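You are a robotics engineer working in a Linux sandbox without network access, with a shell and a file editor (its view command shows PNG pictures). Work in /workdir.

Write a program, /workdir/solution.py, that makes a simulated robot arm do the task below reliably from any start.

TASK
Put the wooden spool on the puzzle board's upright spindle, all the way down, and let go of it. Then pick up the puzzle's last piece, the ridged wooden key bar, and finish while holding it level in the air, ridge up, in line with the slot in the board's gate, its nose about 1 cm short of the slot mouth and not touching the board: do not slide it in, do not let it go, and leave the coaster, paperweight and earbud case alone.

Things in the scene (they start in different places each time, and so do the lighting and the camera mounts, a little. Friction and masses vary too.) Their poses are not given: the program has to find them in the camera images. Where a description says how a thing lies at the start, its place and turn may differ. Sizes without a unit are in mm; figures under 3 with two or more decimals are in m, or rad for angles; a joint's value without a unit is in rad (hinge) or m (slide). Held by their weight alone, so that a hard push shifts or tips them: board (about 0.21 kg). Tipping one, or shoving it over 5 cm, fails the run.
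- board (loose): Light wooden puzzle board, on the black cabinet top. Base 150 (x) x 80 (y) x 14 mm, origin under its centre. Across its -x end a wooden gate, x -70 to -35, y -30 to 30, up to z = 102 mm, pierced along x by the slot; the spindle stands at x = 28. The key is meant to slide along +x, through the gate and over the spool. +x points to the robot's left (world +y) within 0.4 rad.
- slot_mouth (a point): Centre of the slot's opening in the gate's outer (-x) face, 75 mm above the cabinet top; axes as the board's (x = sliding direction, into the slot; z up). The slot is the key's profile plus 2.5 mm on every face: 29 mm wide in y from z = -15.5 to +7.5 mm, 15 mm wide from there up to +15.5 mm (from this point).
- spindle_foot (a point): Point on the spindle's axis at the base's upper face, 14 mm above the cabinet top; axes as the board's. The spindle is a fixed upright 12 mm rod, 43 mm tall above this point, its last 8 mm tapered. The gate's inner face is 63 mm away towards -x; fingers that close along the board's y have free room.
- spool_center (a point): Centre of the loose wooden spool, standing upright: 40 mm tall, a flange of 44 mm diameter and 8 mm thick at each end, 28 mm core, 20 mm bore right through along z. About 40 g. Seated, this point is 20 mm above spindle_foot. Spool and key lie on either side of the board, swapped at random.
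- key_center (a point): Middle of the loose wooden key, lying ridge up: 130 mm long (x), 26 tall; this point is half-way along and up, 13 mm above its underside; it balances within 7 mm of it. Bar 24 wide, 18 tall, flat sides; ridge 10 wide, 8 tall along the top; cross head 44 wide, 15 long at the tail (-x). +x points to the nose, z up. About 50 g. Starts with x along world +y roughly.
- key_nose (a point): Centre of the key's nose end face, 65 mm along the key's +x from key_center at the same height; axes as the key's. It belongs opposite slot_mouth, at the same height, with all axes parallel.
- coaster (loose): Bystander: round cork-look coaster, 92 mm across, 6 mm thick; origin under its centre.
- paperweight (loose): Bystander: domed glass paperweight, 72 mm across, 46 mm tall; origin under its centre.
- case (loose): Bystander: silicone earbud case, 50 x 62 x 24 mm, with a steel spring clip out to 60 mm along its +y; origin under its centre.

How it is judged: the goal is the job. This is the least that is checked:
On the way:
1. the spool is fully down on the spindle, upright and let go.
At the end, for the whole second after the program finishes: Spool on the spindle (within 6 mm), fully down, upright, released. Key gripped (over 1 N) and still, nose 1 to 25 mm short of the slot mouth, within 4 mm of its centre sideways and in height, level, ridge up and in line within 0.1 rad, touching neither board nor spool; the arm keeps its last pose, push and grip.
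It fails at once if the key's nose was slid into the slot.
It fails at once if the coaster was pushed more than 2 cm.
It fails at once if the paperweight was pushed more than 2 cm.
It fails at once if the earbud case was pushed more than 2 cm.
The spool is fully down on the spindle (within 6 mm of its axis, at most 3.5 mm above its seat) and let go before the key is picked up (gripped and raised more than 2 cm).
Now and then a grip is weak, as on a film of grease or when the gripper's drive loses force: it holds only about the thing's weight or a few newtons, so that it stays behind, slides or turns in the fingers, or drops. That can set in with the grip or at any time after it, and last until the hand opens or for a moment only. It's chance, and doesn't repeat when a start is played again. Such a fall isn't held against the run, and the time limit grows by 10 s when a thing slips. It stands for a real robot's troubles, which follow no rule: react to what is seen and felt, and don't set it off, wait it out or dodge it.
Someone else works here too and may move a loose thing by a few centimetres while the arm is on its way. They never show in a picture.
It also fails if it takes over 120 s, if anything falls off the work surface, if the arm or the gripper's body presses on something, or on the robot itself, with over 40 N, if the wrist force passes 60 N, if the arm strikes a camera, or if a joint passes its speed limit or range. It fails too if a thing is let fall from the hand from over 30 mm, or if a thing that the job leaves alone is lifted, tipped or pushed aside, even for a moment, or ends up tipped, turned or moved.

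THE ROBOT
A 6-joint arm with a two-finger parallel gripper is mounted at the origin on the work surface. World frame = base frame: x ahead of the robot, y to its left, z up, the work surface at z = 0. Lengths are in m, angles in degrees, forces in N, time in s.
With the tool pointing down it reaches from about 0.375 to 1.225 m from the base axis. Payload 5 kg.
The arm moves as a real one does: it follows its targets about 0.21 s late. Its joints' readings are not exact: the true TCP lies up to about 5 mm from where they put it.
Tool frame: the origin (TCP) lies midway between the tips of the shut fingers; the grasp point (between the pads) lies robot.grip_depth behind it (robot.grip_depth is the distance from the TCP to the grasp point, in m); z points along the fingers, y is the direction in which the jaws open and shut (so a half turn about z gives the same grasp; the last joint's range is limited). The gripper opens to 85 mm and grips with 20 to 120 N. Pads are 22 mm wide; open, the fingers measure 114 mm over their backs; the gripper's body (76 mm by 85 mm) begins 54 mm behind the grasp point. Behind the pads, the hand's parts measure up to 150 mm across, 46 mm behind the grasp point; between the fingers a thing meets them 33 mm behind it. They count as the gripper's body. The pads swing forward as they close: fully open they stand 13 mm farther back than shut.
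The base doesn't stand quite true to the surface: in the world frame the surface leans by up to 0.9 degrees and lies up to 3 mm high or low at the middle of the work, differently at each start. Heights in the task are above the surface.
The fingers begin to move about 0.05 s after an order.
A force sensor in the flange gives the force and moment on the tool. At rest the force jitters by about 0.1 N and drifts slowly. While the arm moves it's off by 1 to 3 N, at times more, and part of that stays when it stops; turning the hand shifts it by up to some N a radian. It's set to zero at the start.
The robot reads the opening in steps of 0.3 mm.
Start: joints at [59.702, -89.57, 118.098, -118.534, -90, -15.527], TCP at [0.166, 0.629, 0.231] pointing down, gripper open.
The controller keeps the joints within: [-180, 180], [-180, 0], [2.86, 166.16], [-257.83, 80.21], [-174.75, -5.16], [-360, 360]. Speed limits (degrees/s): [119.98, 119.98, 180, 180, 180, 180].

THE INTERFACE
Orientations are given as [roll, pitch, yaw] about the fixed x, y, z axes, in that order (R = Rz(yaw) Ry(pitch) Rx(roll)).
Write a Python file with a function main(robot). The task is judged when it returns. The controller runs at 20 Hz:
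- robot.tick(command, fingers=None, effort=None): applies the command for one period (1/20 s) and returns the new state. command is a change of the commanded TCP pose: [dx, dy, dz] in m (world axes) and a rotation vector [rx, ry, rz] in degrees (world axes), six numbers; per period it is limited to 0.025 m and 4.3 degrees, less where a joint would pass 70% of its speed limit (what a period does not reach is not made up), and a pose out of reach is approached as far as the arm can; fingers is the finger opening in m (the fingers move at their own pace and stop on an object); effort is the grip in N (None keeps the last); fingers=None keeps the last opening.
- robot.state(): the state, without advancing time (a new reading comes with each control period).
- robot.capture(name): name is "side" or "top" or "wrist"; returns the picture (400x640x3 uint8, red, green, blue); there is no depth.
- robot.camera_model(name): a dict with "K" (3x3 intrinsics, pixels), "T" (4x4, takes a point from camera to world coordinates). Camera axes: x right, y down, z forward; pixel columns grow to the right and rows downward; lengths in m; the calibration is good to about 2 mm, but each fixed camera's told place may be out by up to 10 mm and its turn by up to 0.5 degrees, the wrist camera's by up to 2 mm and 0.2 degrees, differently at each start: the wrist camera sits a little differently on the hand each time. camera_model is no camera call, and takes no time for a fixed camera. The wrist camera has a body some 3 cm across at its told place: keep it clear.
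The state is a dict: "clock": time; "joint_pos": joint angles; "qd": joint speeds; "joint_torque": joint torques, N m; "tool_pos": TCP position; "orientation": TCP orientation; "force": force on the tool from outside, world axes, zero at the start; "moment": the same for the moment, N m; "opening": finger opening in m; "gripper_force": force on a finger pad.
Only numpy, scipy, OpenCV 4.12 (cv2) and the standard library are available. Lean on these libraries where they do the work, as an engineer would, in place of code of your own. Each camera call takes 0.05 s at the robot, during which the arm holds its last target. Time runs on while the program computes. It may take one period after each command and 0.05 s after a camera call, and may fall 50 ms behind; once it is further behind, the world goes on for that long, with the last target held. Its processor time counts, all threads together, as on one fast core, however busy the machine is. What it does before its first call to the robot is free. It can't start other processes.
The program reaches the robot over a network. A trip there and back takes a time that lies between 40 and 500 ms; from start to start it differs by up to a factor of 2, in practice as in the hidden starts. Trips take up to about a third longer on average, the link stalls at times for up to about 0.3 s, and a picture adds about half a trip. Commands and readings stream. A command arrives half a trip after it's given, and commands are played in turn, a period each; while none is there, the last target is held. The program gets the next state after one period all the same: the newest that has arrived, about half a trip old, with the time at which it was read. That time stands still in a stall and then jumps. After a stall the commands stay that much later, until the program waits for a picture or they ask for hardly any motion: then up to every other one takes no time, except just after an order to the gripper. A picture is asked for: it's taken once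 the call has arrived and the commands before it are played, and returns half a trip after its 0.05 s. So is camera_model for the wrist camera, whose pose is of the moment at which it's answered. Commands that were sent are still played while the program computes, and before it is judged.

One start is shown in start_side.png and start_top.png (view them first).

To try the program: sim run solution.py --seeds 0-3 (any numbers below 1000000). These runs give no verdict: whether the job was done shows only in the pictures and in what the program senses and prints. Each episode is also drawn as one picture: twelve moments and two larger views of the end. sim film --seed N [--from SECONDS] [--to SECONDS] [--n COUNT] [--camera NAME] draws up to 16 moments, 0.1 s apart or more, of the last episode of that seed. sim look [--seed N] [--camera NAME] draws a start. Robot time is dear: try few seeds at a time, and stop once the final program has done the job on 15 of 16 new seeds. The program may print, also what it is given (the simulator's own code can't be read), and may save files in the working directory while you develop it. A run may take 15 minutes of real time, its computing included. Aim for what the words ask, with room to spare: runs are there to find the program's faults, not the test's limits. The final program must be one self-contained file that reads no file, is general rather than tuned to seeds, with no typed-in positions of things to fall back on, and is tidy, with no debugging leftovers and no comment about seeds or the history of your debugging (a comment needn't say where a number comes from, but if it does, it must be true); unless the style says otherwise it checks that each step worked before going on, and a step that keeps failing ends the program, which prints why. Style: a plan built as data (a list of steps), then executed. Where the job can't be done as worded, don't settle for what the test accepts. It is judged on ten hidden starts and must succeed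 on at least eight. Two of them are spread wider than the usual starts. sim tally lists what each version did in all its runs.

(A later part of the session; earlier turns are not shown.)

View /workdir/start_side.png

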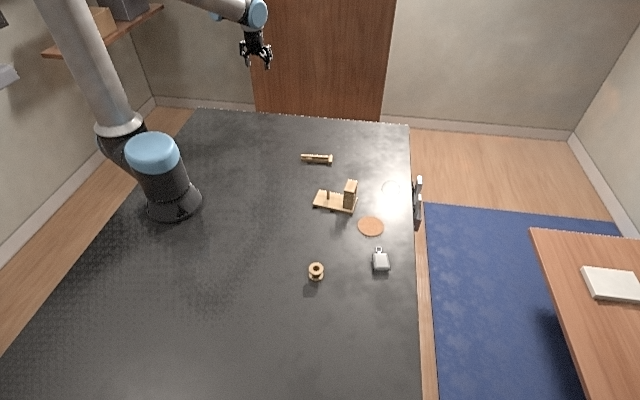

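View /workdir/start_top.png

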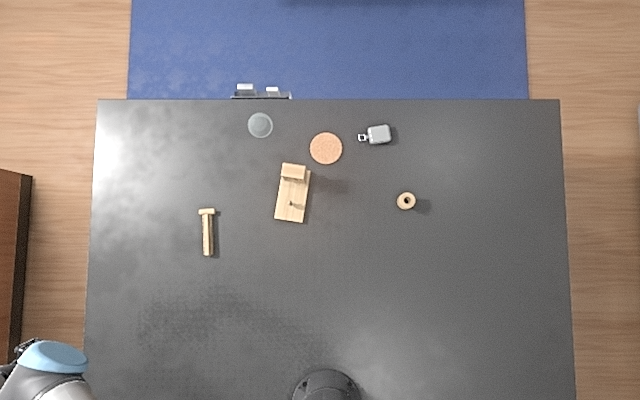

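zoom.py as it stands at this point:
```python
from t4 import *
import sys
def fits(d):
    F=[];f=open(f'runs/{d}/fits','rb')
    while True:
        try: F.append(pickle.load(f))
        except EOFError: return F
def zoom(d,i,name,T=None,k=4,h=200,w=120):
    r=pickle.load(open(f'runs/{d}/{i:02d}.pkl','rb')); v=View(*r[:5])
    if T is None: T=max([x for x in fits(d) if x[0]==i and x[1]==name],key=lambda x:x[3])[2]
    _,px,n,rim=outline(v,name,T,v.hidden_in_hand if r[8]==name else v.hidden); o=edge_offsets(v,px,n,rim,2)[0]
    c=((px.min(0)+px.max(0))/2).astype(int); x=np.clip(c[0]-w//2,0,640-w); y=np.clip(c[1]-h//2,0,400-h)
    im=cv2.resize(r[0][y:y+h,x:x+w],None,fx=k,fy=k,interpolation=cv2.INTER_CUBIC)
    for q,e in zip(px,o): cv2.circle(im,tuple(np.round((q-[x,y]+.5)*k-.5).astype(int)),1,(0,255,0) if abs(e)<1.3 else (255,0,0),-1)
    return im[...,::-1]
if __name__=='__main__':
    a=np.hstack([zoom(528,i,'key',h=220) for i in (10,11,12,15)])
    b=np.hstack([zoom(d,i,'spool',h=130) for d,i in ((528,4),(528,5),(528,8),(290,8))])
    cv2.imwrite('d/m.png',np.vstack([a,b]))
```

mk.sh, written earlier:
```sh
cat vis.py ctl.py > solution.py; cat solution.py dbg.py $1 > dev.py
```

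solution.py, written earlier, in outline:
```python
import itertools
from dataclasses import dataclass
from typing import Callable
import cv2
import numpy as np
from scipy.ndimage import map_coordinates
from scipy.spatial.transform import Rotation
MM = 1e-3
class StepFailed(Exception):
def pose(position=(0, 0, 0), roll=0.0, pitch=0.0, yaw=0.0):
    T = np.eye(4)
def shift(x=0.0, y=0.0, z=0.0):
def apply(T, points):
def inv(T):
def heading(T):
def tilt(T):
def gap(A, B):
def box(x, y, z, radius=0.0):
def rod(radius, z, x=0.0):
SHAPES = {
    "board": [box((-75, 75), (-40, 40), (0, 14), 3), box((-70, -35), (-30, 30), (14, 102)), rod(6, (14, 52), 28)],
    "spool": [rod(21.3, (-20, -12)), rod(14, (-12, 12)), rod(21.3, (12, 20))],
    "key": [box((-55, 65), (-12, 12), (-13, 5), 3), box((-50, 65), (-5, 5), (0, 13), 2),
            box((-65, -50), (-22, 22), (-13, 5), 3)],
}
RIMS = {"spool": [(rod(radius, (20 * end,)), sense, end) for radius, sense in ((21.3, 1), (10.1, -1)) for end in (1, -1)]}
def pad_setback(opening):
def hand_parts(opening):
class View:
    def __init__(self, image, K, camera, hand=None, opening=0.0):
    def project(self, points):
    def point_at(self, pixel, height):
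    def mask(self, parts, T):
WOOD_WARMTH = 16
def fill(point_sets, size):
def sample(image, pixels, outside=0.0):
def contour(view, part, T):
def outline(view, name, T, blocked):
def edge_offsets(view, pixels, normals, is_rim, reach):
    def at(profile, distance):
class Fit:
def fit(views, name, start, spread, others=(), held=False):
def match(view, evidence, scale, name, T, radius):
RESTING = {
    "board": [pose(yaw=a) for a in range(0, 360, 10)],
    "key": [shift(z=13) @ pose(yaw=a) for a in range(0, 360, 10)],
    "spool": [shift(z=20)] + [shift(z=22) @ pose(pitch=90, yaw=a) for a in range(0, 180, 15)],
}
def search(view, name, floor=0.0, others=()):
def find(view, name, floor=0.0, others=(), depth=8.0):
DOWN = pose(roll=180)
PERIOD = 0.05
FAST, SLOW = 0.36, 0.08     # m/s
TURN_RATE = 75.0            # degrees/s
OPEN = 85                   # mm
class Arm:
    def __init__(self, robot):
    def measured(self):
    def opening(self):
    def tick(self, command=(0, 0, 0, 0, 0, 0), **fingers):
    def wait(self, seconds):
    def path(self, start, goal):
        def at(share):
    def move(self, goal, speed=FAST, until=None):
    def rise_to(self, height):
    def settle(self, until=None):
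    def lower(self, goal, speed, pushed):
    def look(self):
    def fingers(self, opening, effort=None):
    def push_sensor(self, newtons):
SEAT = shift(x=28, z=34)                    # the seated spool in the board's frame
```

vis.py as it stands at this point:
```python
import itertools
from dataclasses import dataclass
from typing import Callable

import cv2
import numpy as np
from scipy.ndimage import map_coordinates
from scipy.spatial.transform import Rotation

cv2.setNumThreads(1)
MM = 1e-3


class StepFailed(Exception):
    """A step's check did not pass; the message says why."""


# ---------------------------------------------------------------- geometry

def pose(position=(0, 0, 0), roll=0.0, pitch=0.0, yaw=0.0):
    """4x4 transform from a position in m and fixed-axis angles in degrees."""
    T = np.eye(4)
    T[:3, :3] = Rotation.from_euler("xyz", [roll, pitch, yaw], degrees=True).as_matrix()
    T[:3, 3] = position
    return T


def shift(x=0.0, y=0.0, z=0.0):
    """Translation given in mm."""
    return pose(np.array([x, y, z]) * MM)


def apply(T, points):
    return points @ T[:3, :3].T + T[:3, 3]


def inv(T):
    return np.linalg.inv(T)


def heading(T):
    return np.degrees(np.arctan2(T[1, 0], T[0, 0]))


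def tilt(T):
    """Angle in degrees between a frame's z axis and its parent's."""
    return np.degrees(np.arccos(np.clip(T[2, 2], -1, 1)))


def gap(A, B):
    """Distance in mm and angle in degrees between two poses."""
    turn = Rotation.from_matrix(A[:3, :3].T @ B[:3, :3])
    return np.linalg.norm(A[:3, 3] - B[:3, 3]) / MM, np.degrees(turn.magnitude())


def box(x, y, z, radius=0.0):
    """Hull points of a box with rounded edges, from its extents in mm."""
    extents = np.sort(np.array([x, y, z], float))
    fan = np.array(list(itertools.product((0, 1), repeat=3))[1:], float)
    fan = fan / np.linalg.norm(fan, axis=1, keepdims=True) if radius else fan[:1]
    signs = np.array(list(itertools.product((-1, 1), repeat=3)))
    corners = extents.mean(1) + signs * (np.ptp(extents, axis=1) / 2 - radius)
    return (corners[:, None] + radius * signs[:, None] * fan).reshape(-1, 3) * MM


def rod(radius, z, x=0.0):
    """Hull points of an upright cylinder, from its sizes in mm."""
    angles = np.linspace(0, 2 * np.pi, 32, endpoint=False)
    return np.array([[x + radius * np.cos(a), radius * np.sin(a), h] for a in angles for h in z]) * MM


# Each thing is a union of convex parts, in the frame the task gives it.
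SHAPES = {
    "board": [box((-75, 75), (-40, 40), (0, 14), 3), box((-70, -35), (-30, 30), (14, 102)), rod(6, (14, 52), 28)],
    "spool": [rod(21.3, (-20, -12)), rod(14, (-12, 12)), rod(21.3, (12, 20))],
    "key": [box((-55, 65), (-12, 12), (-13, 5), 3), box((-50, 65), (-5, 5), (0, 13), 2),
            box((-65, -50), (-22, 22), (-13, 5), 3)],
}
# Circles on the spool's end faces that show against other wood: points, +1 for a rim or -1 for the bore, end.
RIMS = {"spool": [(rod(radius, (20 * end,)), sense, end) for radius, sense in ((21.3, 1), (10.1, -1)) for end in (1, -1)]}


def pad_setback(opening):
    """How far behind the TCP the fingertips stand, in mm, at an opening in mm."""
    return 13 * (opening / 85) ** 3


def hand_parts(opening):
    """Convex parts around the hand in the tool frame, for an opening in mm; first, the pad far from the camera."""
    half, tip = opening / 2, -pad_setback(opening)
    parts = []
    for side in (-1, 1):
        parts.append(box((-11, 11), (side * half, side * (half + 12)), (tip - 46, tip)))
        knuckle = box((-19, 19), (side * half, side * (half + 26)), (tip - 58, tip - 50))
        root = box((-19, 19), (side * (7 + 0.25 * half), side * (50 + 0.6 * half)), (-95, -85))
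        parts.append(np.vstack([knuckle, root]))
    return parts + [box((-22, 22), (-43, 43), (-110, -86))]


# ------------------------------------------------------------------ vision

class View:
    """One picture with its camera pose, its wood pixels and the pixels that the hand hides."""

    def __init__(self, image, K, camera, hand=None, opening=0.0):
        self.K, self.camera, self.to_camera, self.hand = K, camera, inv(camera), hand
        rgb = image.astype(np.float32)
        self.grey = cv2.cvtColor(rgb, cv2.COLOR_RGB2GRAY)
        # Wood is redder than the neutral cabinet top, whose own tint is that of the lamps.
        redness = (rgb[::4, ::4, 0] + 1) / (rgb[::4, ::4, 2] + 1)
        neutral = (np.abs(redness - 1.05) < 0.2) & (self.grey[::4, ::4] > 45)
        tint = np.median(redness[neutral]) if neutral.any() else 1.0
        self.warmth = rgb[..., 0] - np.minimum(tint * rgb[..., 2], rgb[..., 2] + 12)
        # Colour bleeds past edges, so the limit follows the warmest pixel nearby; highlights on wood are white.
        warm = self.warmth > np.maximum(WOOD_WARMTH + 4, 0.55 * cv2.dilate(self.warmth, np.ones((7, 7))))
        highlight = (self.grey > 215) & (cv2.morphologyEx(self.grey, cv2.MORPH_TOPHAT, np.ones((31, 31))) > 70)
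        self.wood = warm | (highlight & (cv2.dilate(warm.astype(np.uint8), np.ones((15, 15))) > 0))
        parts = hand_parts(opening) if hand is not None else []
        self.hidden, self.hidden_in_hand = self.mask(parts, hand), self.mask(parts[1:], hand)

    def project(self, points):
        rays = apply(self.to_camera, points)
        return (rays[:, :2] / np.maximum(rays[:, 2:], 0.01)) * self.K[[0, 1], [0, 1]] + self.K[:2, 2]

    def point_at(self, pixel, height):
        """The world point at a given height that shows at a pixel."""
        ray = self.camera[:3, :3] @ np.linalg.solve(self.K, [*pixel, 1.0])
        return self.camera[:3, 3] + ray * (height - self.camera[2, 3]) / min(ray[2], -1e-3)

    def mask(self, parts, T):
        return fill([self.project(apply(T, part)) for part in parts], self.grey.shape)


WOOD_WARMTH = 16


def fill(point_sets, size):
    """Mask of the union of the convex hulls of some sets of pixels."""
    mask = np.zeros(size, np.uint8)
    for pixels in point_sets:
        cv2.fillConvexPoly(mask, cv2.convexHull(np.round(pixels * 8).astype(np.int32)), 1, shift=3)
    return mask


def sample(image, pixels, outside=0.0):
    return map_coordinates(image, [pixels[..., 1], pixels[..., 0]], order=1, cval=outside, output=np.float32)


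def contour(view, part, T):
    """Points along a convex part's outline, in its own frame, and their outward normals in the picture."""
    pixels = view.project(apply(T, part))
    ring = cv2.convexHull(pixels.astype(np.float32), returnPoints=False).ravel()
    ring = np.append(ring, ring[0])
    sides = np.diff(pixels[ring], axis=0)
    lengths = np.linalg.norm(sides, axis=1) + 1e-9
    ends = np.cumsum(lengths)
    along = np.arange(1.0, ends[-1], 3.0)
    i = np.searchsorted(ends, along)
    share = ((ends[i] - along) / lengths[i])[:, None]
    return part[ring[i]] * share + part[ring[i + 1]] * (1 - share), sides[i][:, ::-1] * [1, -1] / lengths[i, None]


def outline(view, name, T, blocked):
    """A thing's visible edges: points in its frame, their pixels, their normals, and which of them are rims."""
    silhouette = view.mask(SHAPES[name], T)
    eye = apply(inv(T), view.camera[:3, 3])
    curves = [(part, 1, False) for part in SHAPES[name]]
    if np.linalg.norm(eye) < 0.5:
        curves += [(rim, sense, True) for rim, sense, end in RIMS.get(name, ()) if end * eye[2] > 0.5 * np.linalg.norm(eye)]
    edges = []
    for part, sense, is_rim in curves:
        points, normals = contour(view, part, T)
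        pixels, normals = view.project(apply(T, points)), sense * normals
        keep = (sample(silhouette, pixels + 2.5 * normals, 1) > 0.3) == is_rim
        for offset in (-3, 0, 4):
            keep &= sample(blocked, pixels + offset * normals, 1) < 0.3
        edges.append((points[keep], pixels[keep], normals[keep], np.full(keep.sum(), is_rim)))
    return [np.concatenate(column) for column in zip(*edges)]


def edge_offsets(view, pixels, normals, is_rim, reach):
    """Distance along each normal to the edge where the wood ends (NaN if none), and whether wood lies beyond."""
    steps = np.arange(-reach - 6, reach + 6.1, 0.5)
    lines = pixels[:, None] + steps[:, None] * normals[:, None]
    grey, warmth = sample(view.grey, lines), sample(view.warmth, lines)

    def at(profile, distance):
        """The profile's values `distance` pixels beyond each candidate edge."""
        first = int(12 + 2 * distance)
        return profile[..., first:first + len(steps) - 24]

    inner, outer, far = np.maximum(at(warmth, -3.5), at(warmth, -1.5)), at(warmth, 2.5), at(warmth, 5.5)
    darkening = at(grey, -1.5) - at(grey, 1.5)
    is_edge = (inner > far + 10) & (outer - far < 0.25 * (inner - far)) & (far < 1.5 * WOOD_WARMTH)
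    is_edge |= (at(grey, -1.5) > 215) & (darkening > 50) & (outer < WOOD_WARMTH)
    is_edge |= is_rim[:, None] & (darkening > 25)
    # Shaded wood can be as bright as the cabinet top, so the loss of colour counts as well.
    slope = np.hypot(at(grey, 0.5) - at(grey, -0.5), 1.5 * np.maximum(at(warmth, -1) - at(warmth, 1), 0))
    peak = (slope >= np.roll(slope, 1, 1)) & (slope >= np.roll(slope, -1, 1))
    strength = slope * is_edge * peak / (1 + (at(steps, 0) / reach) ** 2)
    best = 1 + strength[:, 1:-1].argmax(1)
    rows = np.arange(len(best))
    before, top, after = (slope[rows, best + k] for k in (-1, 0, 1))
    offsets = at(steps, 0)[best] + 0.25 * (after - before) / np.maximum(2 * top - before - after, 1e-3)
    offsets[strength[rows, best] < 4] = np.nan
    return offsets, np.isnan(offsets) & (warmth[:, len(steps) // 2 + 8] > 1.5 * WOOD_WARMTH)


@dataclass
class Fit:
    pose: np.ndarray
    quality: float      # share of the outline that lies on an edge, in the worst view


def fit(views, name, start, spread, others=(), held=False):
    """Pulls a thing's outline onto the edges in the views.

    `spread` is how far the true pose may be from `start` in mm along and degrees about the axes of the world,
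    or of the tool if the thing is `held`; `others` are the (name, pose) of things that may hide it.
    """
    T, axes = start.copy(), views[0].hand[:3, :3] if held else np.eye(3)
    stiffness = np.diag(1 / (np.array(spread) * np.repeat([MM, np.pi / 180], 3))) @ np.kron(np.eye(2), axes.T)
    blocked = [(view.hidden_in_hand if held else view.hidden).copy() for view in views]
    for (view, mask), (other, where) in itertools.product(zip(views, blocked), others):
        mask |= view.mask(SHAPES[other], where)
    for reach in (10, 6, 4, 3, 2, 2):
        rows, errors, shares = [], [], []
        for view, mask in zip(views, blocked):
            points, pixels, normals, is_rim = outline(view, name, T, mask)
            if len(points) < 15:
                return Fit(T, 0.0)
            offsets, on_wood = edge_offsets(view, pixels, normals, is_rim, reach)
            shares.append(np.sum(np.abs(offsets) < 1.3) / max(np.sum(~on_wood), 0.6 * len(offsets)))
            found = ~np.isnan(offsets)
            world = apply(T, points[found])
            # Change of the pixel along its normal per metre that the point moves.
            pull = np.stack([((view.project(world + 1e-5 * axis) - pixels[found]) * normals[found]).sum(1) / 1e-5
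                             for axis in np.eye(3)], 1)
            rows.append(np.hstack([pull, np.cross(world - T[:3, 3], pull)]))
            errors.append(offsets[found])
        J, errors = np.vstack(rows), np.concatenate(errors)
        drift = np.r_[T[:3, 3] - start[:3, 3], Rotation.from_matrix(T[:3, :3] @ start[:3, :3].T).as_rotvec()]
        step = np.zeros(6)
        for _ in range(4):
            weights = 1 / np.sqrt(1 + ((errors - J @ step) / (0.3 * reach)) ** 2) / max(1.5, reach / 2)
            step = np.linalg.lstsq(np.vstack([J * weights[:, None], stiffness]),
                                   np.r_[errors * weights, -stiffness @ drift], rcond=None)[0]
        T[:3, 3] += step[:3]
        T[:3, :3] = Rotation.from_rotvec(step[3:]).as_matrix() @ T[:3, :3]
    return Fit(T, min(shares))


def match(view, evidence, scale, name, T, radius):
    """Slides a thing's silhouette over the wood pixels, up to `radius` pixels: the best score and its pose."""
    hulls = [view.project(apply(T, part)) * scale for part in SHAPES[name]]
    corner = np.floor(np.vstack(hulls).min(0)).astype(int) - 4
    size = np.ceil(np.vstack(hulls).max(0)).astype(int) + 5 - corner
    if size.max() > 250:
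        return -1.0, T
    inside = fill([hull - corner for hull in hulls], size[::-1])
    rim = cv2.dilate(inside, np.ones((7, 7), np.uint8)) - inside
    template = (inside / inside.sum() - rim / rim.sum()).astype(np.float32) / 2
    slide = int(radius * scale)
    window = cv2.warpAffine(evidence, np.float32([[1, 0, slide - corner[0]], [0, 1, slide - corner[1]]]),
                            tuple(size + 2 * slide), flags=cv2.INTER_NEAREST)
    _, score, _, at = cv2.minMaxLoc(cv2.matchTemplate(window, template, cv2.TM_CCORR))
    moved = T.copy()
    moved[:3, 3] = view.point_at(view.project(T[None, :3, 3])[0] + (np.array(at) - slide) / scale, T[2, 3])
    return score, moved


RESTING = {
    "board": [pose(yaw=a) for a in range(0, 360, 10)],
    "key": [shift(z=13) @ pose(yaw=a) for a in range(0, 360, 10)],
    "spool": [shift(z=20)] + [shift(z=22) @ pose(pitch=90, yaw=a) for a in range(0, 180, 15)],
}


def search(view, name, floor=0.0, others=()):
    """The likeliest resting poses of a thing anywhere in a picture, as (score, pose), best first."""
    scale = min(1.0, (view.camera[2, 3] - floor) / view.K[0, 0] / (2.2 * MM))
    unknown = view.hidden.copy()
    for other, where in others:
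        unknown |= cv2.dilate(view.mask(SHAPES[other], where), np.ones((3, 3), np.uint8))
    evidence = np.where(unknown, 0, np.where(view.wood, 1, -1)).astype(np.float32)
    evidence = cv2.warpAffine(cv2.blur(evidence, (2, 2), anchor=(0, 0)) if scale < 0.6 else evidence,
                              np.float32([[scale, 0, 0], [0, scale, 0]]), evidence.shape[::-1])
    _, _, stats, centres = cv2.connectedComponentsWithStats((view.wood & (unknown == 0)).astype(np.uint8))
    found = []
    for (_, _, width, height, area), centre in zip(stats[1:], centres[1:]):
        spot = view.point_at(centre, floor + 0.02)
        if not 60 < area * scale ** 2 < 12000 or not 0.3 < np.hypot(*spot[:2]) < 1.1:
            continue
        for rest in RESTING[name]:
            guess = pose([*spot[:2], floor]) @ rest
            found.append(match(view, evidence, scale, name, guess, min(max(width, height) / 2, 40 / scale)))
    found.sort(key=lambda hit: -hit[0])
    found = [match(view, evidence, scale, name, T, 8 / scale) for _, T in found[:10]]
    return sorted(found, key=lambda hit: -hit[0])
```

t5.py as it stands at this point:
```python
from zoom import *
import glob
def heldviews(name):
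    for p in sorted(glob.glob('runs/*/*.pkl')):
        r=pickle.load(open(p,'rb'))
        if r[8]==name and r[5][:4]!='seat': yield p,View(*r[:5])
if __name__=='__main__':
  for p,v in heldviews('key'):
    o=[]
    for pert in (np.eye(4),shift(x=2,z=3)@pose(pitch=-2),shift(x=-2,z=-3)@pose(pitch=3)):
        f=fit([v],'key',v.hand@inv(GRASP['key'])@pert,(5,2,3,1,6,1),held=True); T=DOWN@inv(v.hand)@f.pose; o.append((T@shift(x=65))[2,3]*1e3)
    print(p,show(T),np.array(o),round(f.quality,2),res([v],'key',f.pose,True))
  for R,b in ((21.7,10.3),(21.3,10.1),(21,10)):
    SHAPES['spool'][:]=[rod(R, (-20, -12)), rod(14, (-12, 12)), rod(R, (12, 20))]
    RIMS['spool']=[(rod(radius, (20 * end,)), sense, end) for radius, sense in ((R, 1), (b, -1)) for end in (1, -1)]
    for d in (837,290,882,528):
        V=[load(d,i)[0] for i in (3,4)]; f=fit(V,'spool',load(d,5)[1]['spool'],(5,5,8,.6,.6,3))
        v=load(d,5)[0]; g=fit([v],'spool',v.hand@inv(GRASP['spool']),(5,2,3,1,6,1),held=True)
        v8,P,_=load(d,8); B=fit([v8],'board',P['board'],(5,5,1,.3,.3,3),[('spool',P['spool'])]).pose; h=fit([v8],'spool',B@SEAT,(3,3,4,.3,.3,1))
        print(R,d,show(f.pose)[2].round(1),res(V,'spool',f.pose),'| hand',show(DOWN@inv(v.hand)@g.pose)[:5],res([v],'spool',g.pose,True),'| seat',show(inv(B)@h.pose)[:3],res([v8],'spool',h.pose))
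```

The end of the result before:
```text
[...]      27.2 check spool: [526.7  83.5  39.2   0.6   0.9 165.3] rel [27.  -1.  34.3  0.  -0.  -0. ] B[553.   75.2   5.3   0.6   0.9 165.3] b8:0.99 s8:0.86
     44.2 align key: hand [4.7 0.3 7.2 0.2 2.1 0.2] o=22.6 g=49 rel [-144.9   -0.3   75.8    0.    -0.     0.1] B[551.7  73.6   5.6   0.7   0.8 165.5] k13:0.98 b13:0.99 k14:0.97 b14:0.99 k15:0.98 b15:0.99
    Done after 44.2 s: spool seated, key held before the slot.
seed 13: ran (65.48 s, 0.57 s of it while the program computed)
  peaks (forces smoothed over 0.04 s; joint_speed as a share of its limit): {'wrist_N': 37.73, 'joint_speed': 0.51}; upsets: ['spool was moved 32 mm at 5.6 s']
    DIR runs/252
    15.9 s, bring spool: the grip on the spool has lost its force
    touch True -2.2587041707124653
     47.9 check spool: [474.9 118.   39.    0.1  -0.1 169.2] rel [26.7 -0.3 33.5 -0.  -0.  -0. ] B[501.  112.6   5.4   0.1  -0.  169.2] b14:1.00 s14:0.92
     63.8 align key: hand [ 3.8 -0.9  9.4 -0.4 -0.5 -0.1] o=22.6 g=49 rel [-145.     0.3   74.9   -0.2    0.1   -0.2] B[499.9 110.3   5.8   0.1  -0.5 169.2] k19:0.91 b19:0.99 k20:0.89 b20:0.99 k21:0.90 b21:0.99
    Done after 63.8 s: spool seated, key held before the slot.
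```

```bash
cd /workdir; for s in 7 9 13; do awk "/^seed $s: ran/{p=1;print;next} /^seed/{p=0} p" d/log1 | cut -c1-230; done; grep "seat spool" d/log1 | cut -c1-200
```

```text
seed 7: ran (66.05 s, 0.45 s of it while the program computed)
  peaks (forces smoothed over 0.04 s; joint_speed as a share of its limit): {'wrist_N': 38.05, 'joint_speed': 0.52}
  printed:
    DIR runs/438
      0.0 survey:  b1:0.96 b1:0.88 b1:0.94 b1:0.87 k1:0.89 k1:0.89 k1:0.78 k1:0.69 s1:0.84 s1:0.84
      4.1 locate board: [468.1  96.9   5.5  -0.6   0.3 167.8] b2:0.98 b2:0.84 b2:0.98 b2:0.98
      6.9 locate spool: [ 587.6 -369.1   22.9    0.2   -0.1   -1.5] s3:0.92 s3:0.44 s3:0.43 s3:0.37
      8.5 approach spool: [ 587.9 -368.6   19.8    0.2   -0.4   -0.6] s4:0.83
     11.1 grip spool: hand [ 0.  0. 16.  0.  0.  0.] o=43.0 g=30 
     12.8 lift spool: hand [-0.4  0.8 15.4 -0.2  1.1 -0. ] o=43.0 g=30 s5:0.96
     15.3 bring spool: hand [-0.5  0.8 15.3 -0.2  1.2 -0. ] o=43.0 g=30 rel [26.7 81.2 89.8  0.5  0.9 -0.1] B[467.1  98.3   5.6  -0.7   0.3 167.8] s6:0.97 b6:0.88
    touch True -1.8855734437359088
     22.2 seat spool: hand [-0.5  0.8 15.3 -0.2  1.2 -0. ] o=43.0 g=32 rel [27.5 -0.  31.9  0.5  0.9 -0. ] B[468.   98.5   5.7  -0.7   0.3 167.7] F[-5.6  0.5 15.7] b7:0.99
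     23.6 release spool: [440.4 104.   39.6  -0.7   0.3 167.7] 
     25.4 check spool: [443.  106.2  39.5  -0.6   0.5 167.7] rel [27.  -1.2 34.2  0.  -0.  -0. ] B[469.5  99.5   5.5  -0.6   0.5 167.7] b8:1.00 s8:0.85
     27.4 locate key: [436.5 438.9  23.5   0.    0.  175.6] k9:1.00 k9:1.00 k9:0.73 k9:0.73
     29.0 approach key: [436.7 439.1  22.5  -0.3   0.3 175.5] k10:0.99
     31.7 grip key: hand [4. 0. 9. 0. 0. 0.] o=22.6 g=49 
     33.4 lift key: hand [4. 0. 9. 0. 0. 0.] o=23.6 g=8 
    33.4 s, lift key: the grip on the key has lost its force
     39.4 locate key: [437.  437.6  23.3  -0.    0.  175.7] k12:0.98 k12:0.98 k12:0.72 k12:0.72
     41.1 approach key: [437.1 438.2  21.7  -0.7   0.5 175.7] k13:0.95
     43.9 grip key: hand [4. 0. 9. 0. 0. 0.] o=23.6 g=10 
     45.7 lift key: hand [4. 0. 9. 0. 0. 0.] o=23.6 g=10 
    45.7 s, lift key: the grip on the key has lost its force
     52.0 locate key: [437.  436.8  23.6  -0.   -0.  175.9] k15:0.99 k15:0.99 k15:0.74 k15:0.74
     53.6 approach key: [436.9 437.3  21.6  -0.6   0.5 175.9] k16:0.97
     56.2 grip key: hand [4. 0. 9. 0. 0. 0.] o=22.6 g=50 
     58.0 lift key: hand [ 4.5  0.6  9.2 -0.   0.2  0. ] o=22.6 g=49 k17:0.98
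     60.0 bring key: hand [ 4.6  0.6  9.3  0.   0.2 -0. ] o=22.6 g=49 rel [ -85.9 -115.9   80.7   -0.1   -0.2   -0.2] B[468.9  98.3   5.7  -0.5   0.8 167.9] k18:0.94 b18:0.99
     64.5 align key: hand [ 4.6  0.6  9.3 -0.   0.3  0. ] o=22.6 g=49 rel [-144.7   -0.3   75.1   -0.     0.     0.2] B[468.   97.    5.2  -0.4   0.5 167.6] k19:0.94 b19:0.99 k20:0.94 b20:0.99 k21:0.94 b21:0.99
    Done after 64.5 s: spool seated, key held before the slot.
seed 9: ran (68.14 s, 0.61 s of it while the program computed)
  peaks (forces smoothed over 0.04 s; joint_speed as a share of its limit): {'wrist_N': 32.82, 'joint_speed': 0.48}; upsets: ['spool was moved 22 mm at 6.8 s']
  printed:
    DIR runs/574
      0.0 survey:  b1:0.98 b1:1.00 b1:0.98 b1:0.98 k1:0.79 k1:0.65 k1:0.80 k1:0.73 s1:0.96 s1:0.75
      5.2 locate board: [ 653.3  -15.2    2.9    0.3   -0.3 -167. ] b2:0.94 b2:0.80 b2:0.93 b2:0.76
      7.8 locate spool: [586.1 269.   23.4   0.1   0.2   0. ] s3:0.91 s3:0.36 s3:0.38 s3:0.44
      9.7 approach spool: [586.1 269.   20.5  -0.1   0.5  -0.1] s4:0.86
     12.7 grip spool: hand [ 0.  0. 16.  0.  0.  0.] o=43.0 g=30 
     14.8 lift spool: hand [-0.7 -0.5 15.1  0.5 -0.1  0.1] o=43.0 g=30 s5:0.87
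     17.0 bring spool: hand [-0.5 -0.4 15.1  0.7 -0.1  0.2] o=43.0 g=30 rel [ 29.5 -79.   89.8   0.4   0.2   0.2] B[ 654.2  -14.     3.2    0.3   -0.4 -167.1] s6:0.91 b6:0.88
    touch True -1.9856900584650141
     24.9 seat spool: hand [-0.5 -0.4 15.1  0.7 -0.1  0.2] o=43.0 g=31 rel [27.6  0.2 31.8  0.5  0.3  0.2] B[ 655.1  -14.8    2.9    0.2   -0.3 -167.5] F[-6.1  3.4 13.7] b7:0.83
     26.4 release spool: [ 627.9  -20.7   37.1    0.2   -0.3 -167.5] 
     28.7 check spool: [ 627.7  -22.8   35.7    0.1   -0.3 -167.4] rel [25.5  0.7 33.5  0.  -0.   0. ] B[ 652.3  -16.7    2.2    0.1   -0.3 -167.4] b8:0.97 s8:0.97
     31.3 locate key: [ 398.6 -328.    20.     0.    -0.1  149.3] k9:0.96 k9:0.72 k9:0.72 k9:0.73
     33.3 approach key: [ 398.8 -328.    19.2    0.    -0.   149.3] k10:0.77
     36.2 grip key: hand [4. 0. 9. 0. 0. 0.] o=22.6 g=50 
     38.3 lift key: hand [3.9 0.3 4.6 0.1 5.  1.2] o=22.6 g=49 k11:0.74 k11:0.40 k11:0.76
     41.0 bring key: hand [ 3.7 -0.5  6.3 -0.2  1.9  0.3] o=22.6 g=49 rel [-82.9 116.3  83.1  -0.1  -2.9  -1.4] B[ 653.3  -14.8    2.1    0.    -0.4 -167. ] k12:0.81 b12:0.94
    41.0 s, bring key: the key slipped in the fingers by 2 mm and 3 degrees
     49.9 locate key: [ 398.5 -327.7   19.8   -0.    -0.1  149. ] k13:0.98 k13:0.74 k13:0.74 k13:0.98
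     51.8 approach key: [ 398.7 -327.7   18.7   -0.1    0.1  149.1] k14:0.83
     54.8 grip key: hand [4. 0. 9. 0. 0. 0.] o=22.6 g=50 
     56.8 lift key: hand [ 3.6 -0.7  8.6  0.1 -0.3  0.1] o=22.6 g=49 k15:0.76
     59.6 bring key: hand [ 3.6 -0.7  8.8  0.2 -0.2  0. ] o=22.6 g=49 rel [-83.9 115.3  82.5   0.3   0.3  -0.4] B[ 653.6  -14.5    1.4   -0.2   -0.5 -166.7] k16:0.84 b16:0.97
     66.3 align key: hand [ 3.7 -0.7  8.5  0.7 -0.3  0.1] o=22.6 g=49 rel [-145.     0.3   74.2   -0.2   -0.2   -0. ] B[ 653.3  -15.     3.1    0.6   -0.6 -167.1] k17:0.88 b17:0.99 k18:0.89 b18:1.00 k19:0.93 b19:0.99 k20:0.92 b20:
    Done after 66.3 s: spool seated, key held before the slot.
seed 13: ran (65.48 s, 0.57 s of it while the program computed)
  peaks (forces smoothed over 0.04 s; joint_speed as a share of its limit): {'wrist_N': 37.73, 'joint_speed': 0.51}; upsets: ['spool was moved 32 mm at 5.6 s']
  printed:
    DIR runs/252
      0.0 survey:  b1:1.00 b1:0.88 b1:1.00 b1:0.88 k1:0.98 k1:1.00 k1:0.85 k1:0.82 s1:0.84 s1:0.62
      4.3 locate board: [500.2 110.3   6.1  -0.1   0.1 169.3] b2:0.98 b2:0.86 b2:0.98 b2:0.98
      7.1 locate spool: [ 590.2 -257.2   24.7    0.2   -0.    -0.1] s3:0.96 s3:0.42 s3:0.38 s3:0.31
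      8.9 approach spool: [ 590.2 -257.2   21.6    0.1   -0.2    0.5] s4:0.92
     11.6 grip spool: hand [ 0.  0. 16.  0.  0.  0.] o=43.0 g=30 
     13.5 lift spool: hand [-0.3 -0.7 15.7  0.   0.6  0. ] o=43.0 g=30 s5:0.93
     15.9 bring spool: hand [-0.3 -0.7 15.7  0.   0.6  0. ] o=44.0 g=11 rel [28.  80.  90.   0.1  0.5  0. ] B[500.2 110.3   6.1  -0.1   0.1 169.3] 
    15.9 s, bring spool: the grip on the spool has lost its force
     23.7 locate spool: [ 590.4 -257.5   24.5    0.1    0.     0.5] s7:0.93 s7:0.39 s7:0.43 s7:0.32
     25.6 approach spool: [ 590.8 -257.    20.5    0.2   -0.3    0.7] s8:0.83
     28.6 grip spool: hand [ 0.  0. 16.  0.  0.  0.] o=43.0 g=30 
     30.5 lift spool: hand [ 0.7 -0.6 16.8  0.1  0.6  0.1] o=43.0 g=30 s9:0.92
     37.1 bring spool: hand [ 0.5 -0.6 16.7  0.2  0.3  0.1] o=43.0 g=30 rel [28.5 79.8 91.   0.2  0.4  0.1] B[500.4 110.4   5.4  -0.   -0.1 169.2] s10:0.92 b10:0.65 b11:0.91 b11:0.77 b11:0.91 b11:0.72 s12:0.95 b12:0.77
    touch True -2.2587041707124653
     44.6 seat spool: hand [ 0.5 -0.6 16.7  0.2  0.3  0.1] o=43.0 g=32 rel [27.5 -0.1 31.5  0.2  0.5  0.1] B[500.8 111.    5.9  -0.1  -0.1 169.1] F[-3.6 -1.9 18.8] b13:0.84
     45.9 release spool: [473.4 116.3  40.   -0.1  -0.1 169.1] 
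     47.9 check spool: [474.9 118.   39.    0.1  -0.1 169.2] rel [26.7 -0.3 33.5 -0.  -0.  -0. ] B[501.  112.6   5.4   0.1  -0.  169.2] b14:1.00 s14:0.92
     50.0 locate key: [ 460.2  412.5   19.8    0.     0.  -154.5] k15:0.94 k15:0.94 k15:0.69 k15:0.68
     51.8 approach key: [ 460.2  412.5   18.9    0.1    0.2 -154.5] k16:0.91
     54.6 grip key: hand [4. 0. 9. 0. 0. 0.] o=22.6 g=49 
     56.6 lift key: hand [ 3.7 -0.8  8.7  0.1 -0.2  0.1] o=22.6 g=49 k17:1.00
     58.8 bring key: hand [ 3.6 -0.9  9.5 -0.1 -0.7 -0.1] o=22.6 g=49 rel [ -85.7 -115.7   81.2   -0.2   -0.6   -0.3] B[500.5 111.8   6.    0.1   0.  169.4] k18:0.97 b18:0.99
     63.8 align key: hand [ 3.8 -0.9  9.4 -0.4 -0.5 -0.1] o=22.6 g=49 rel [-145.     0.3   74.9   -0.2    0.1   -0.2] B[499.9 110.3   5.8   0.1  -0.5 169.2] k19:0.91 b19:0.99 k20:0.89 b20:0.99 k21:0.90 b21:0.99
    Done after 63.8 s: spool seated, key held before the slot.
     23.5 seat spool: hand [-0.5 -0.2 14.6  0.3  0.7  0. ] o=42.3 g=32 rel [27.4 -0.  31.2  0.2  0.9  0. ] B[503.6 129.    9.    0.1  -0.1 174.5] F[-8.  -1.6 17.2] b7:1.00
     22.2 seat spool: hand [-0.5  0.8 15.3 -0.2  1.2 -0. ] o=43.0 g=32 rel [27.5 -0.  31.9  0.5  0.9 -0. ] B[468.   98.5   5.7  -0.7   0.3 167.7] F[-5.6  0.5 15.7] b7:0.99
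     22.9 seat spool: hand [-0.3  1.1 14.8  0.5  1.   0.1] o=42.6 g=34 rel [27.5  0.3 31.9  0.4  1.   0.1] B[ 654.2    5.5    4.     0.2    0.  -166.7] F[ 1.   3.7 16. ] b7:0.98
     24.9 seat spool: hand [-0.5 -0.4 15.1  0.7 -0.1  0.2] o=43.0 g=31 rel [27.6  0.2 31.8  0.5  0.3  0.2] B[ 655.1  -14.8    2.9    0.2   -0.3 -167.5] F[-6.1  3.4 13.7] b7:0.83
     25.0 seat spool: hand [-0.7  1.5 14.6  0.   0.5 -0. ] o=43.0 g=31 rel [27.5  0.  31.3 -0.1  0.7 -0. ] B[515.4   7.8   5.2   0.1  -0.1 164.3] F[-3.1 -0.6 17.1] b7:1.00
     23.0 seat spool: hand [-0.4 -0.3 15.   0.2  1.7  0. ] o=42.3 g=31 rel [27.5 -0.  31.8  0.1  1.4  0. ] B[614.3 -19.3   1.    0.1   0.4 158.5] F[-1.6  1.9 14.3] b7:1.00
     23.8 seat spool: hand [-2.   0.5 14.1  0.7  1.4  0.1] o=42.3 g=32 rel [27.4 -0.1 32.4  0.3  0.8  0.1] B[551.8  74.5   5.    0.5   0.7 165.4] F[-3.4  0.1 18.4] b7:0.95
     44.6 seat spool: hand [ 0.5 -0.6 16.7  0.2  0.3  0.1] o=43.0 g=32 rel [27.5 -0.1 31.5  0.2  0.5  0.1] B[500.8 111.    5.9  -0.1  -0.1 169.1] F[-3.6 -1.9 18.8] b13:0.84
```

```bash
cd /workdir; cat > t6.py <<'E'
from zoom import *
a=np.hstack([zoom(574,i,'key',h=220) for i in (10,11,12,15)])
b=np.hstack([zoom(d,i,'board',h=240,w=320,k=2) for d,i in ((252,10),(982,13),(574,7))])
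cv2.imwrite('d/m.png',np.vstack([a,b]))
for R,b,top,bot in ((21.3,10.1,20,-20),(21.7,10.3,20,-20),(21.7,10.3,18.5,-20),(21.7,10.3,17.3,-20),(21.7,10.3,17.3,-18),(21.7,10.3,16,-20)):
    SHAPES['spool'][:]=[rod(R, (bot, -12)), rod(14, (-12, 12)), rod(R, (12, top))]
    RIMS['spool']=[(rod(radius, (top,)), sense, 1) for radius, sense in ((R, 1), (b, -1))]
    o=[]
    for d in (837,290,882,528,674,438,502,574,982,812,695):
        V=[load(d,i)[0] for i in (3,4)]; f=fit(V,'spool',load(d,5)[1]['spool'],(5,5,8,.6,.6,3)); f1=fit(V[:1],'spool',f.pose,(5,5,80,.6,.6,3))
        v=load(d,5)[0]; g=fit([v],'spool',v.hand@inv(GRASP['spool']),(5,2,3,1,6,1),held=True)
        v8,P,_=load(d,8); B=fit([v8],'board',P['board'],(5,5,1,.3,.3,3),[('spool',P['spool'])]).pose; h=fit([v8],'spool',B@SEAT,(3,3,4,.3,.3,1))
        o.append([(f1.pose-f.pose)[2,3]*1e3,float(res(V,'spool',f.pose).split()[0])*10,float(res([v],'spool',g.pose,True).split()[0])*10,(g.pose-f.pose)[2,3]*1e3-70,show(DOWN@inv(v.hand)@g.pose)[0],show(inv(B)@h.pose)[2]])
    print(R,top,bot,np.mean(o,0).round(2),np.std(o,0))
E
python3 t6.py
```

View /workdir/d/m.png

```text
21.3 20 -20 [ 2.9  4.1  4.1 -0.9 -0.3 33.8] [0.8 0.5 0.3 0.5 0.6 0.4]
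21.7 20 -20 [-0.1  3.8  4.2 -0.9 -1.3 31.4] [0.8 0.3 0.3 0.7 0.8 0.5]
21.7 18.5 -20 [-0.1  3.5  3.9 -0.5 -0.8 32.6] [0.9 0.4 0.3 0.5 0.6 0.4]
21.7 17.3 -20 [-0.1  3.5  4.  -0.1 -0.3 33.6] [0.8 0.4 0.2 0.5 0.6 0.4]
21.7 17.3 -18 [-0.2  3.8  4.3  0.8  0.7 33.6] [0.8 0.4 0.2 0.5 0.6 0.4]
21.7 16 -20 [-0.1  3.7  4.4  0.6  0.4 34.7] [0.8 0.4 0.4 0.8 0.9 0.4]
```

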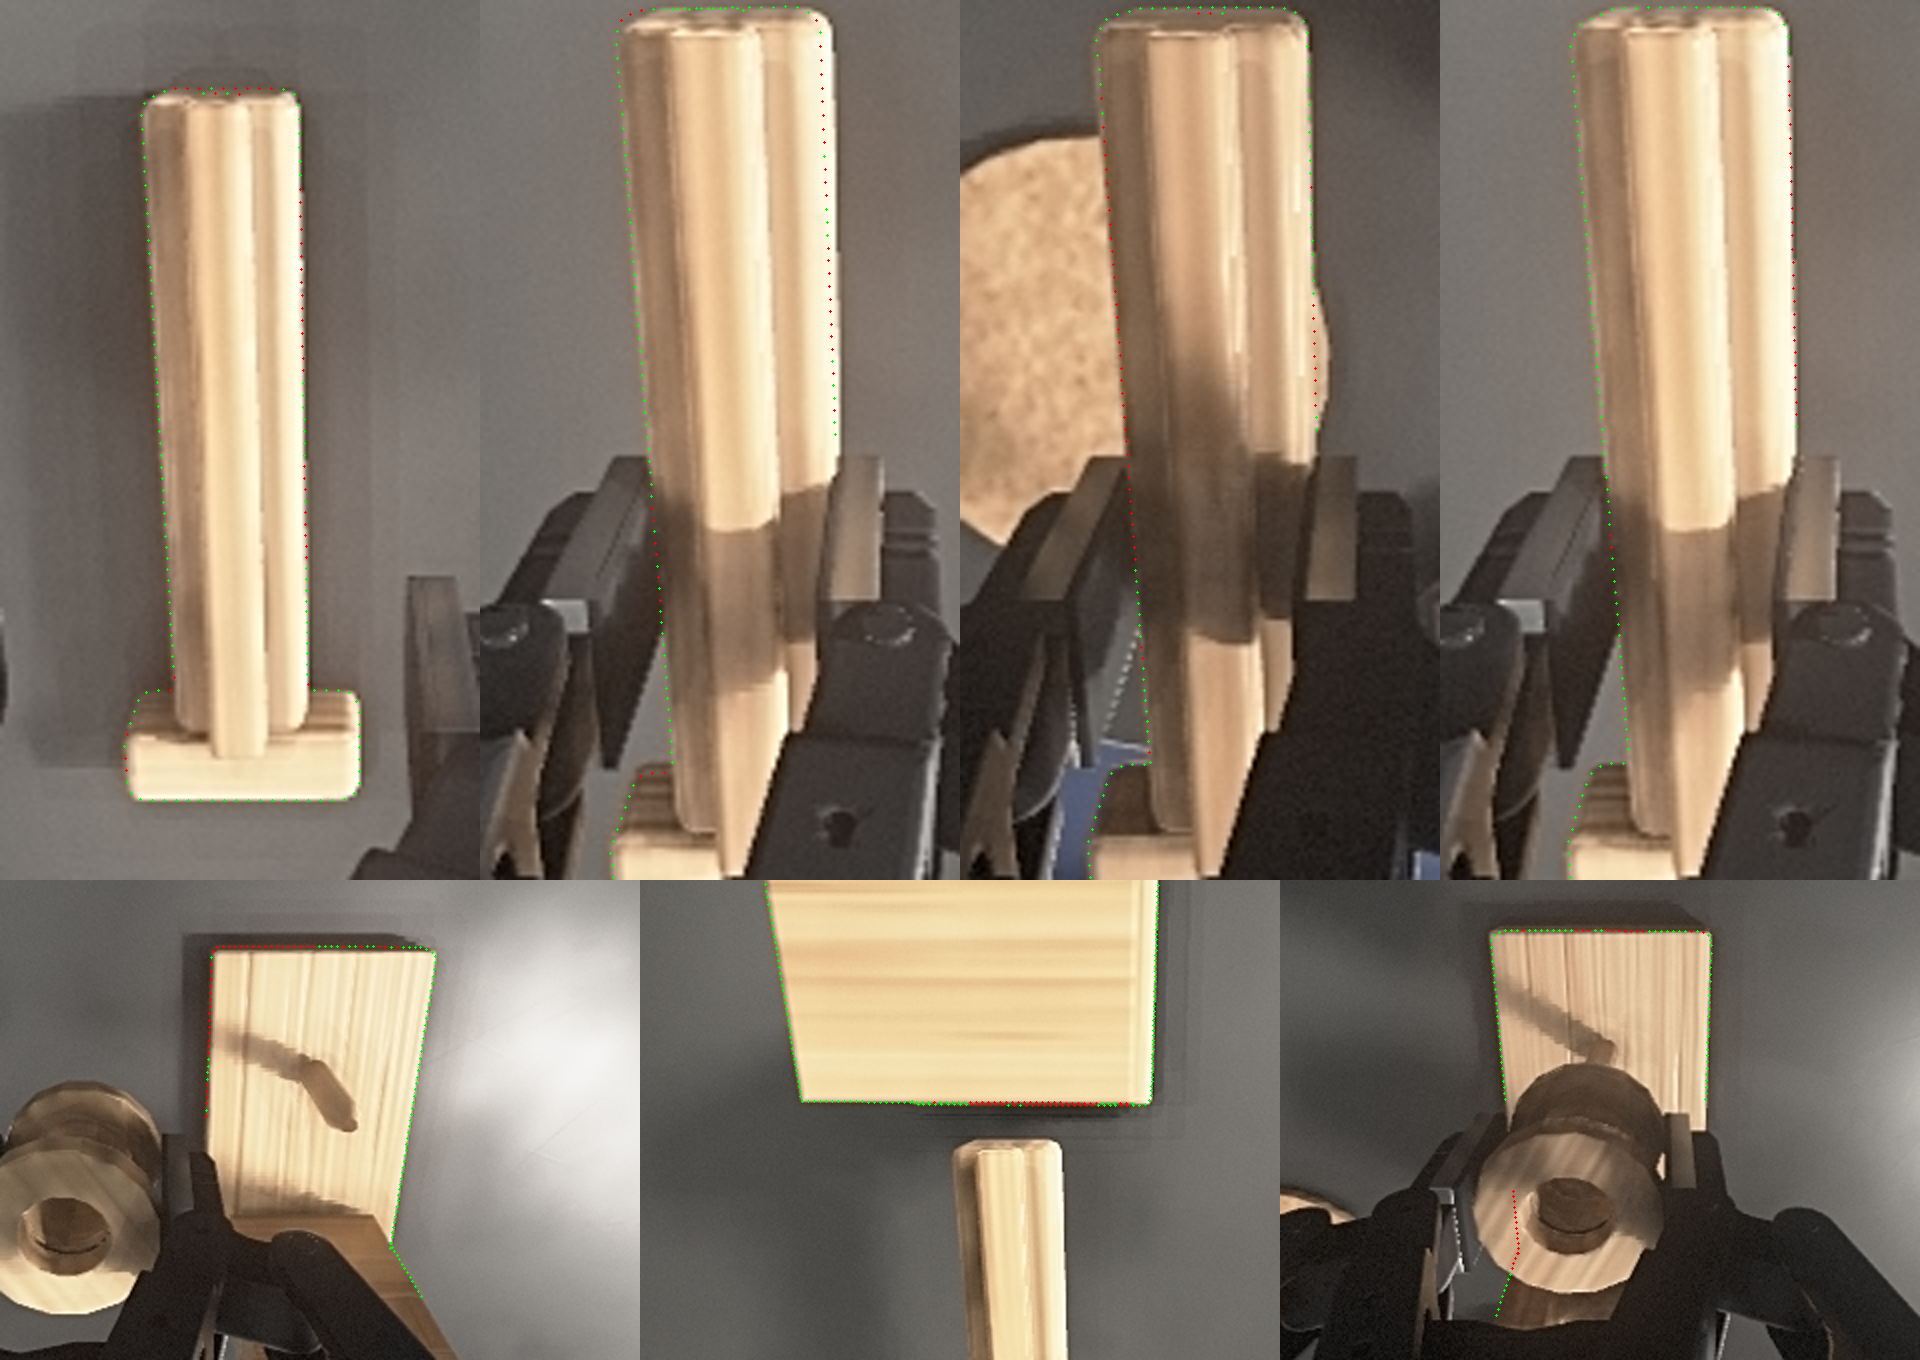

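```bash
cd /workdir; python3 - <<'E'
s=open('vis.py').read()
def rep(a,b):
    global s
    assert a in s,a
    s=s.replace(a,b)
rep('''# Each thing is a union of convex parts, in the frame the task gives it.
''','''# Each thing is a union of convex parts, in the frame the task gives it.
# Edge radii and the spool's flange, bore and top are the sizes that fit the pictures.
SPOOL_TOP = 17.3
''')
rep("[rod(21.3, (-20, -12)), rod(14, (-12, 12)), rod(21.3, (12, 20))]","[rod(21.7, (-20, -12)), rod(14, (-12, 12)), rod(21.7, (11, SPOOL_TOP))]")
rep("""RIMS = {"spool": [(rod(radius, (20 * end,)), sense, end) for radius, sense in ((21.3, 1), (10.1, -1)) for end in (1, -1)]}""",
"""RIMS = {"spool": [(rod(radius, (z,)), sense, np.sign(z))
                  for radius, sense in ((21.7, 1), (10.3, -1)) for z in (SPOOL_TOP, -20)]}""")
rep("(outer - far < 0.25 * (inner - far)) & (far < 1.5 * WOOD_WARMTH)","(outer - far < P[0] * (inner - far)) & (far < P[1])")
rep("(darkening > 50) & (outer < WOOD_WARMTH)","(darkening > 50) & (outer < P[2])")
rep("WOOD_WARMTH = 16\n","WOOD_WARMTH = 16\nP=[.25,24,16,1.5]\n")
rep("1.5 * np.maximum(at(warmth, -1)","P[3] * np.maximum(at(warmth, -1)")
open('vis.py','w').write(s)
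E
sh mk.sh; cat > t7.py <<'E'
from t5 import *
import solution
HK=list(heldviews('key'))
BV=[]
for p in sorted(glob.glob('runs/*/*.pkl')):
    r=pickle.load(open(p,'rb'))
    if r[5][:4] in('brin','seat','alig'):
        oth=[(n,T) for n,T in r[6].items() if n!='board' and n!=r[8]]+[(r[8],r[3]@r[7])]
        BV.append((p,View(*r[:5]),r[6]['board'],oth))
def ev(verbose=False):
    Z={};Q=[]
    for p,v in HK:
        for pert in (np.eye(4),shift(x=2,z=3)@pose(pitch=-2),shift(x=-2,z=-3)@pose(pitch=3)):
            f=fit([v],'key',v.hand@inv(GRASP['key'])@pert,(5,2,3,1,6,1),held=True); T=DOWN@inv(v.hand)@f.pose
            Z.setdefault(p[:8],[]).append(((T@shift(x=65))[2,3]*1e3,show(T)[4])); Q.append(f.quality)
    e=np.vstack([np.array(z)-np.median(z,0) for z in Z.values()])
    QB=[fit([v],'board',T,(5,5,1,.3,.3,3),o).quality for p,v,T,o in BV]
    print(solution.P,'nose/pitch rms',np.sqrt((e**2).mean(0)).round(2).tolist(),'max',abs(e).max(0),'Q%',np.percentile(Q,[0,5,50])*100,'QB',np.percentile(QB,[0,5,50])*100)
    if verbose: print({k:np.median(z,0) for k,z in Z.items()})
if __name__=='__main__':
  for P in ([.25,24,16,1.5],[.35,24,16,1.5],[.35,32,16,1.5],[.3,32,16,1.5],[.45,32,16,1.5],[.3,32,28,1.5],[.35,32,16,2.5],[.35,32,16,1]):
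    solution.P[:]=P; ev()
  ev(True)
E
python3 t7.py
```

```text
[0.25, 24, 16, 1.5] nose/pitch rms [1.13, 0.5] max [8.  3.4] Q% [72.1 86.4 95.9] QB [64.8 77.3 98.9]
[0.35, 24, 16, 1.5] nose/pitch rms [1.0, 0.45] max [7.7 3.2] Q% [74.6 89.3 96.8] QB [77.4 84.5 99.3]
[0.35, 32, 16, 1.5] nose/pitch rms [0.96, 0.43] max [7.7 3.2] Q% [74.6 89.3 96.8] QB [77.4 84.5 99.3]
[0.3, 32, 16, 1.5] nose/pitch rms [1.09, 0.5] max [7.9 3.7] Q% [74.6 88.9 96.8] QB [74.  82.  99.3]
[0.45, 32, 16, 1.5] nose/pitch rms [0.9, 0.44] max [5.2 2.2] Q% [72.7 87.5 97.5] QB [89.3 92.1 99.5]
[0.3, 32, 28, 1.5] nose/pitch rms [0.9, 0.43] max [7.5 3.8] Q% [84.5 90.9 96.9] QB [82.1 87.4 99.3]
[0.35, 32, 16, 2.5] nose/pitch rms [0.97, 0.42] max [7.3 2.9] Q% [75.6 88.7 97.6] QB [77.4 87.4 99.3]
[0.35, 32, 16, 1] nose/pitch rms [1.01, 0.44] max [8.1 3.3] Q% [74.6 88.4 96.7] QB [76.2 84.5 99.3]
[0.35, 32, 16, 1] nose/pitch rms [1.01, 0.44] max [8.1 3.3] Q% [74.6 88.4 96.7] QB [76.2 84.5 99.3]
{'runs/252': array([10.3, -0.7]), 'runs/290': array([7.5, 1.1]), 'runs/438': array([8.8, 0.4]), 'runs/502': array([8. , 0.3]), 'runs/528': array([ 9.9, -0.5]), 'runs/574': array([8.3, 0.1]), 'runs/674': array([ 9.9, -0.6]), 'runs/695': array([3.8, 2.5]), 'runs/812': array([8.5, 0.2]), 'runs/837': array([ 8.8, -0.4]), 'runs/882': array([ 9.3, -0.3]), 'runs/982': array([ 9.8, -0.7])}
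```

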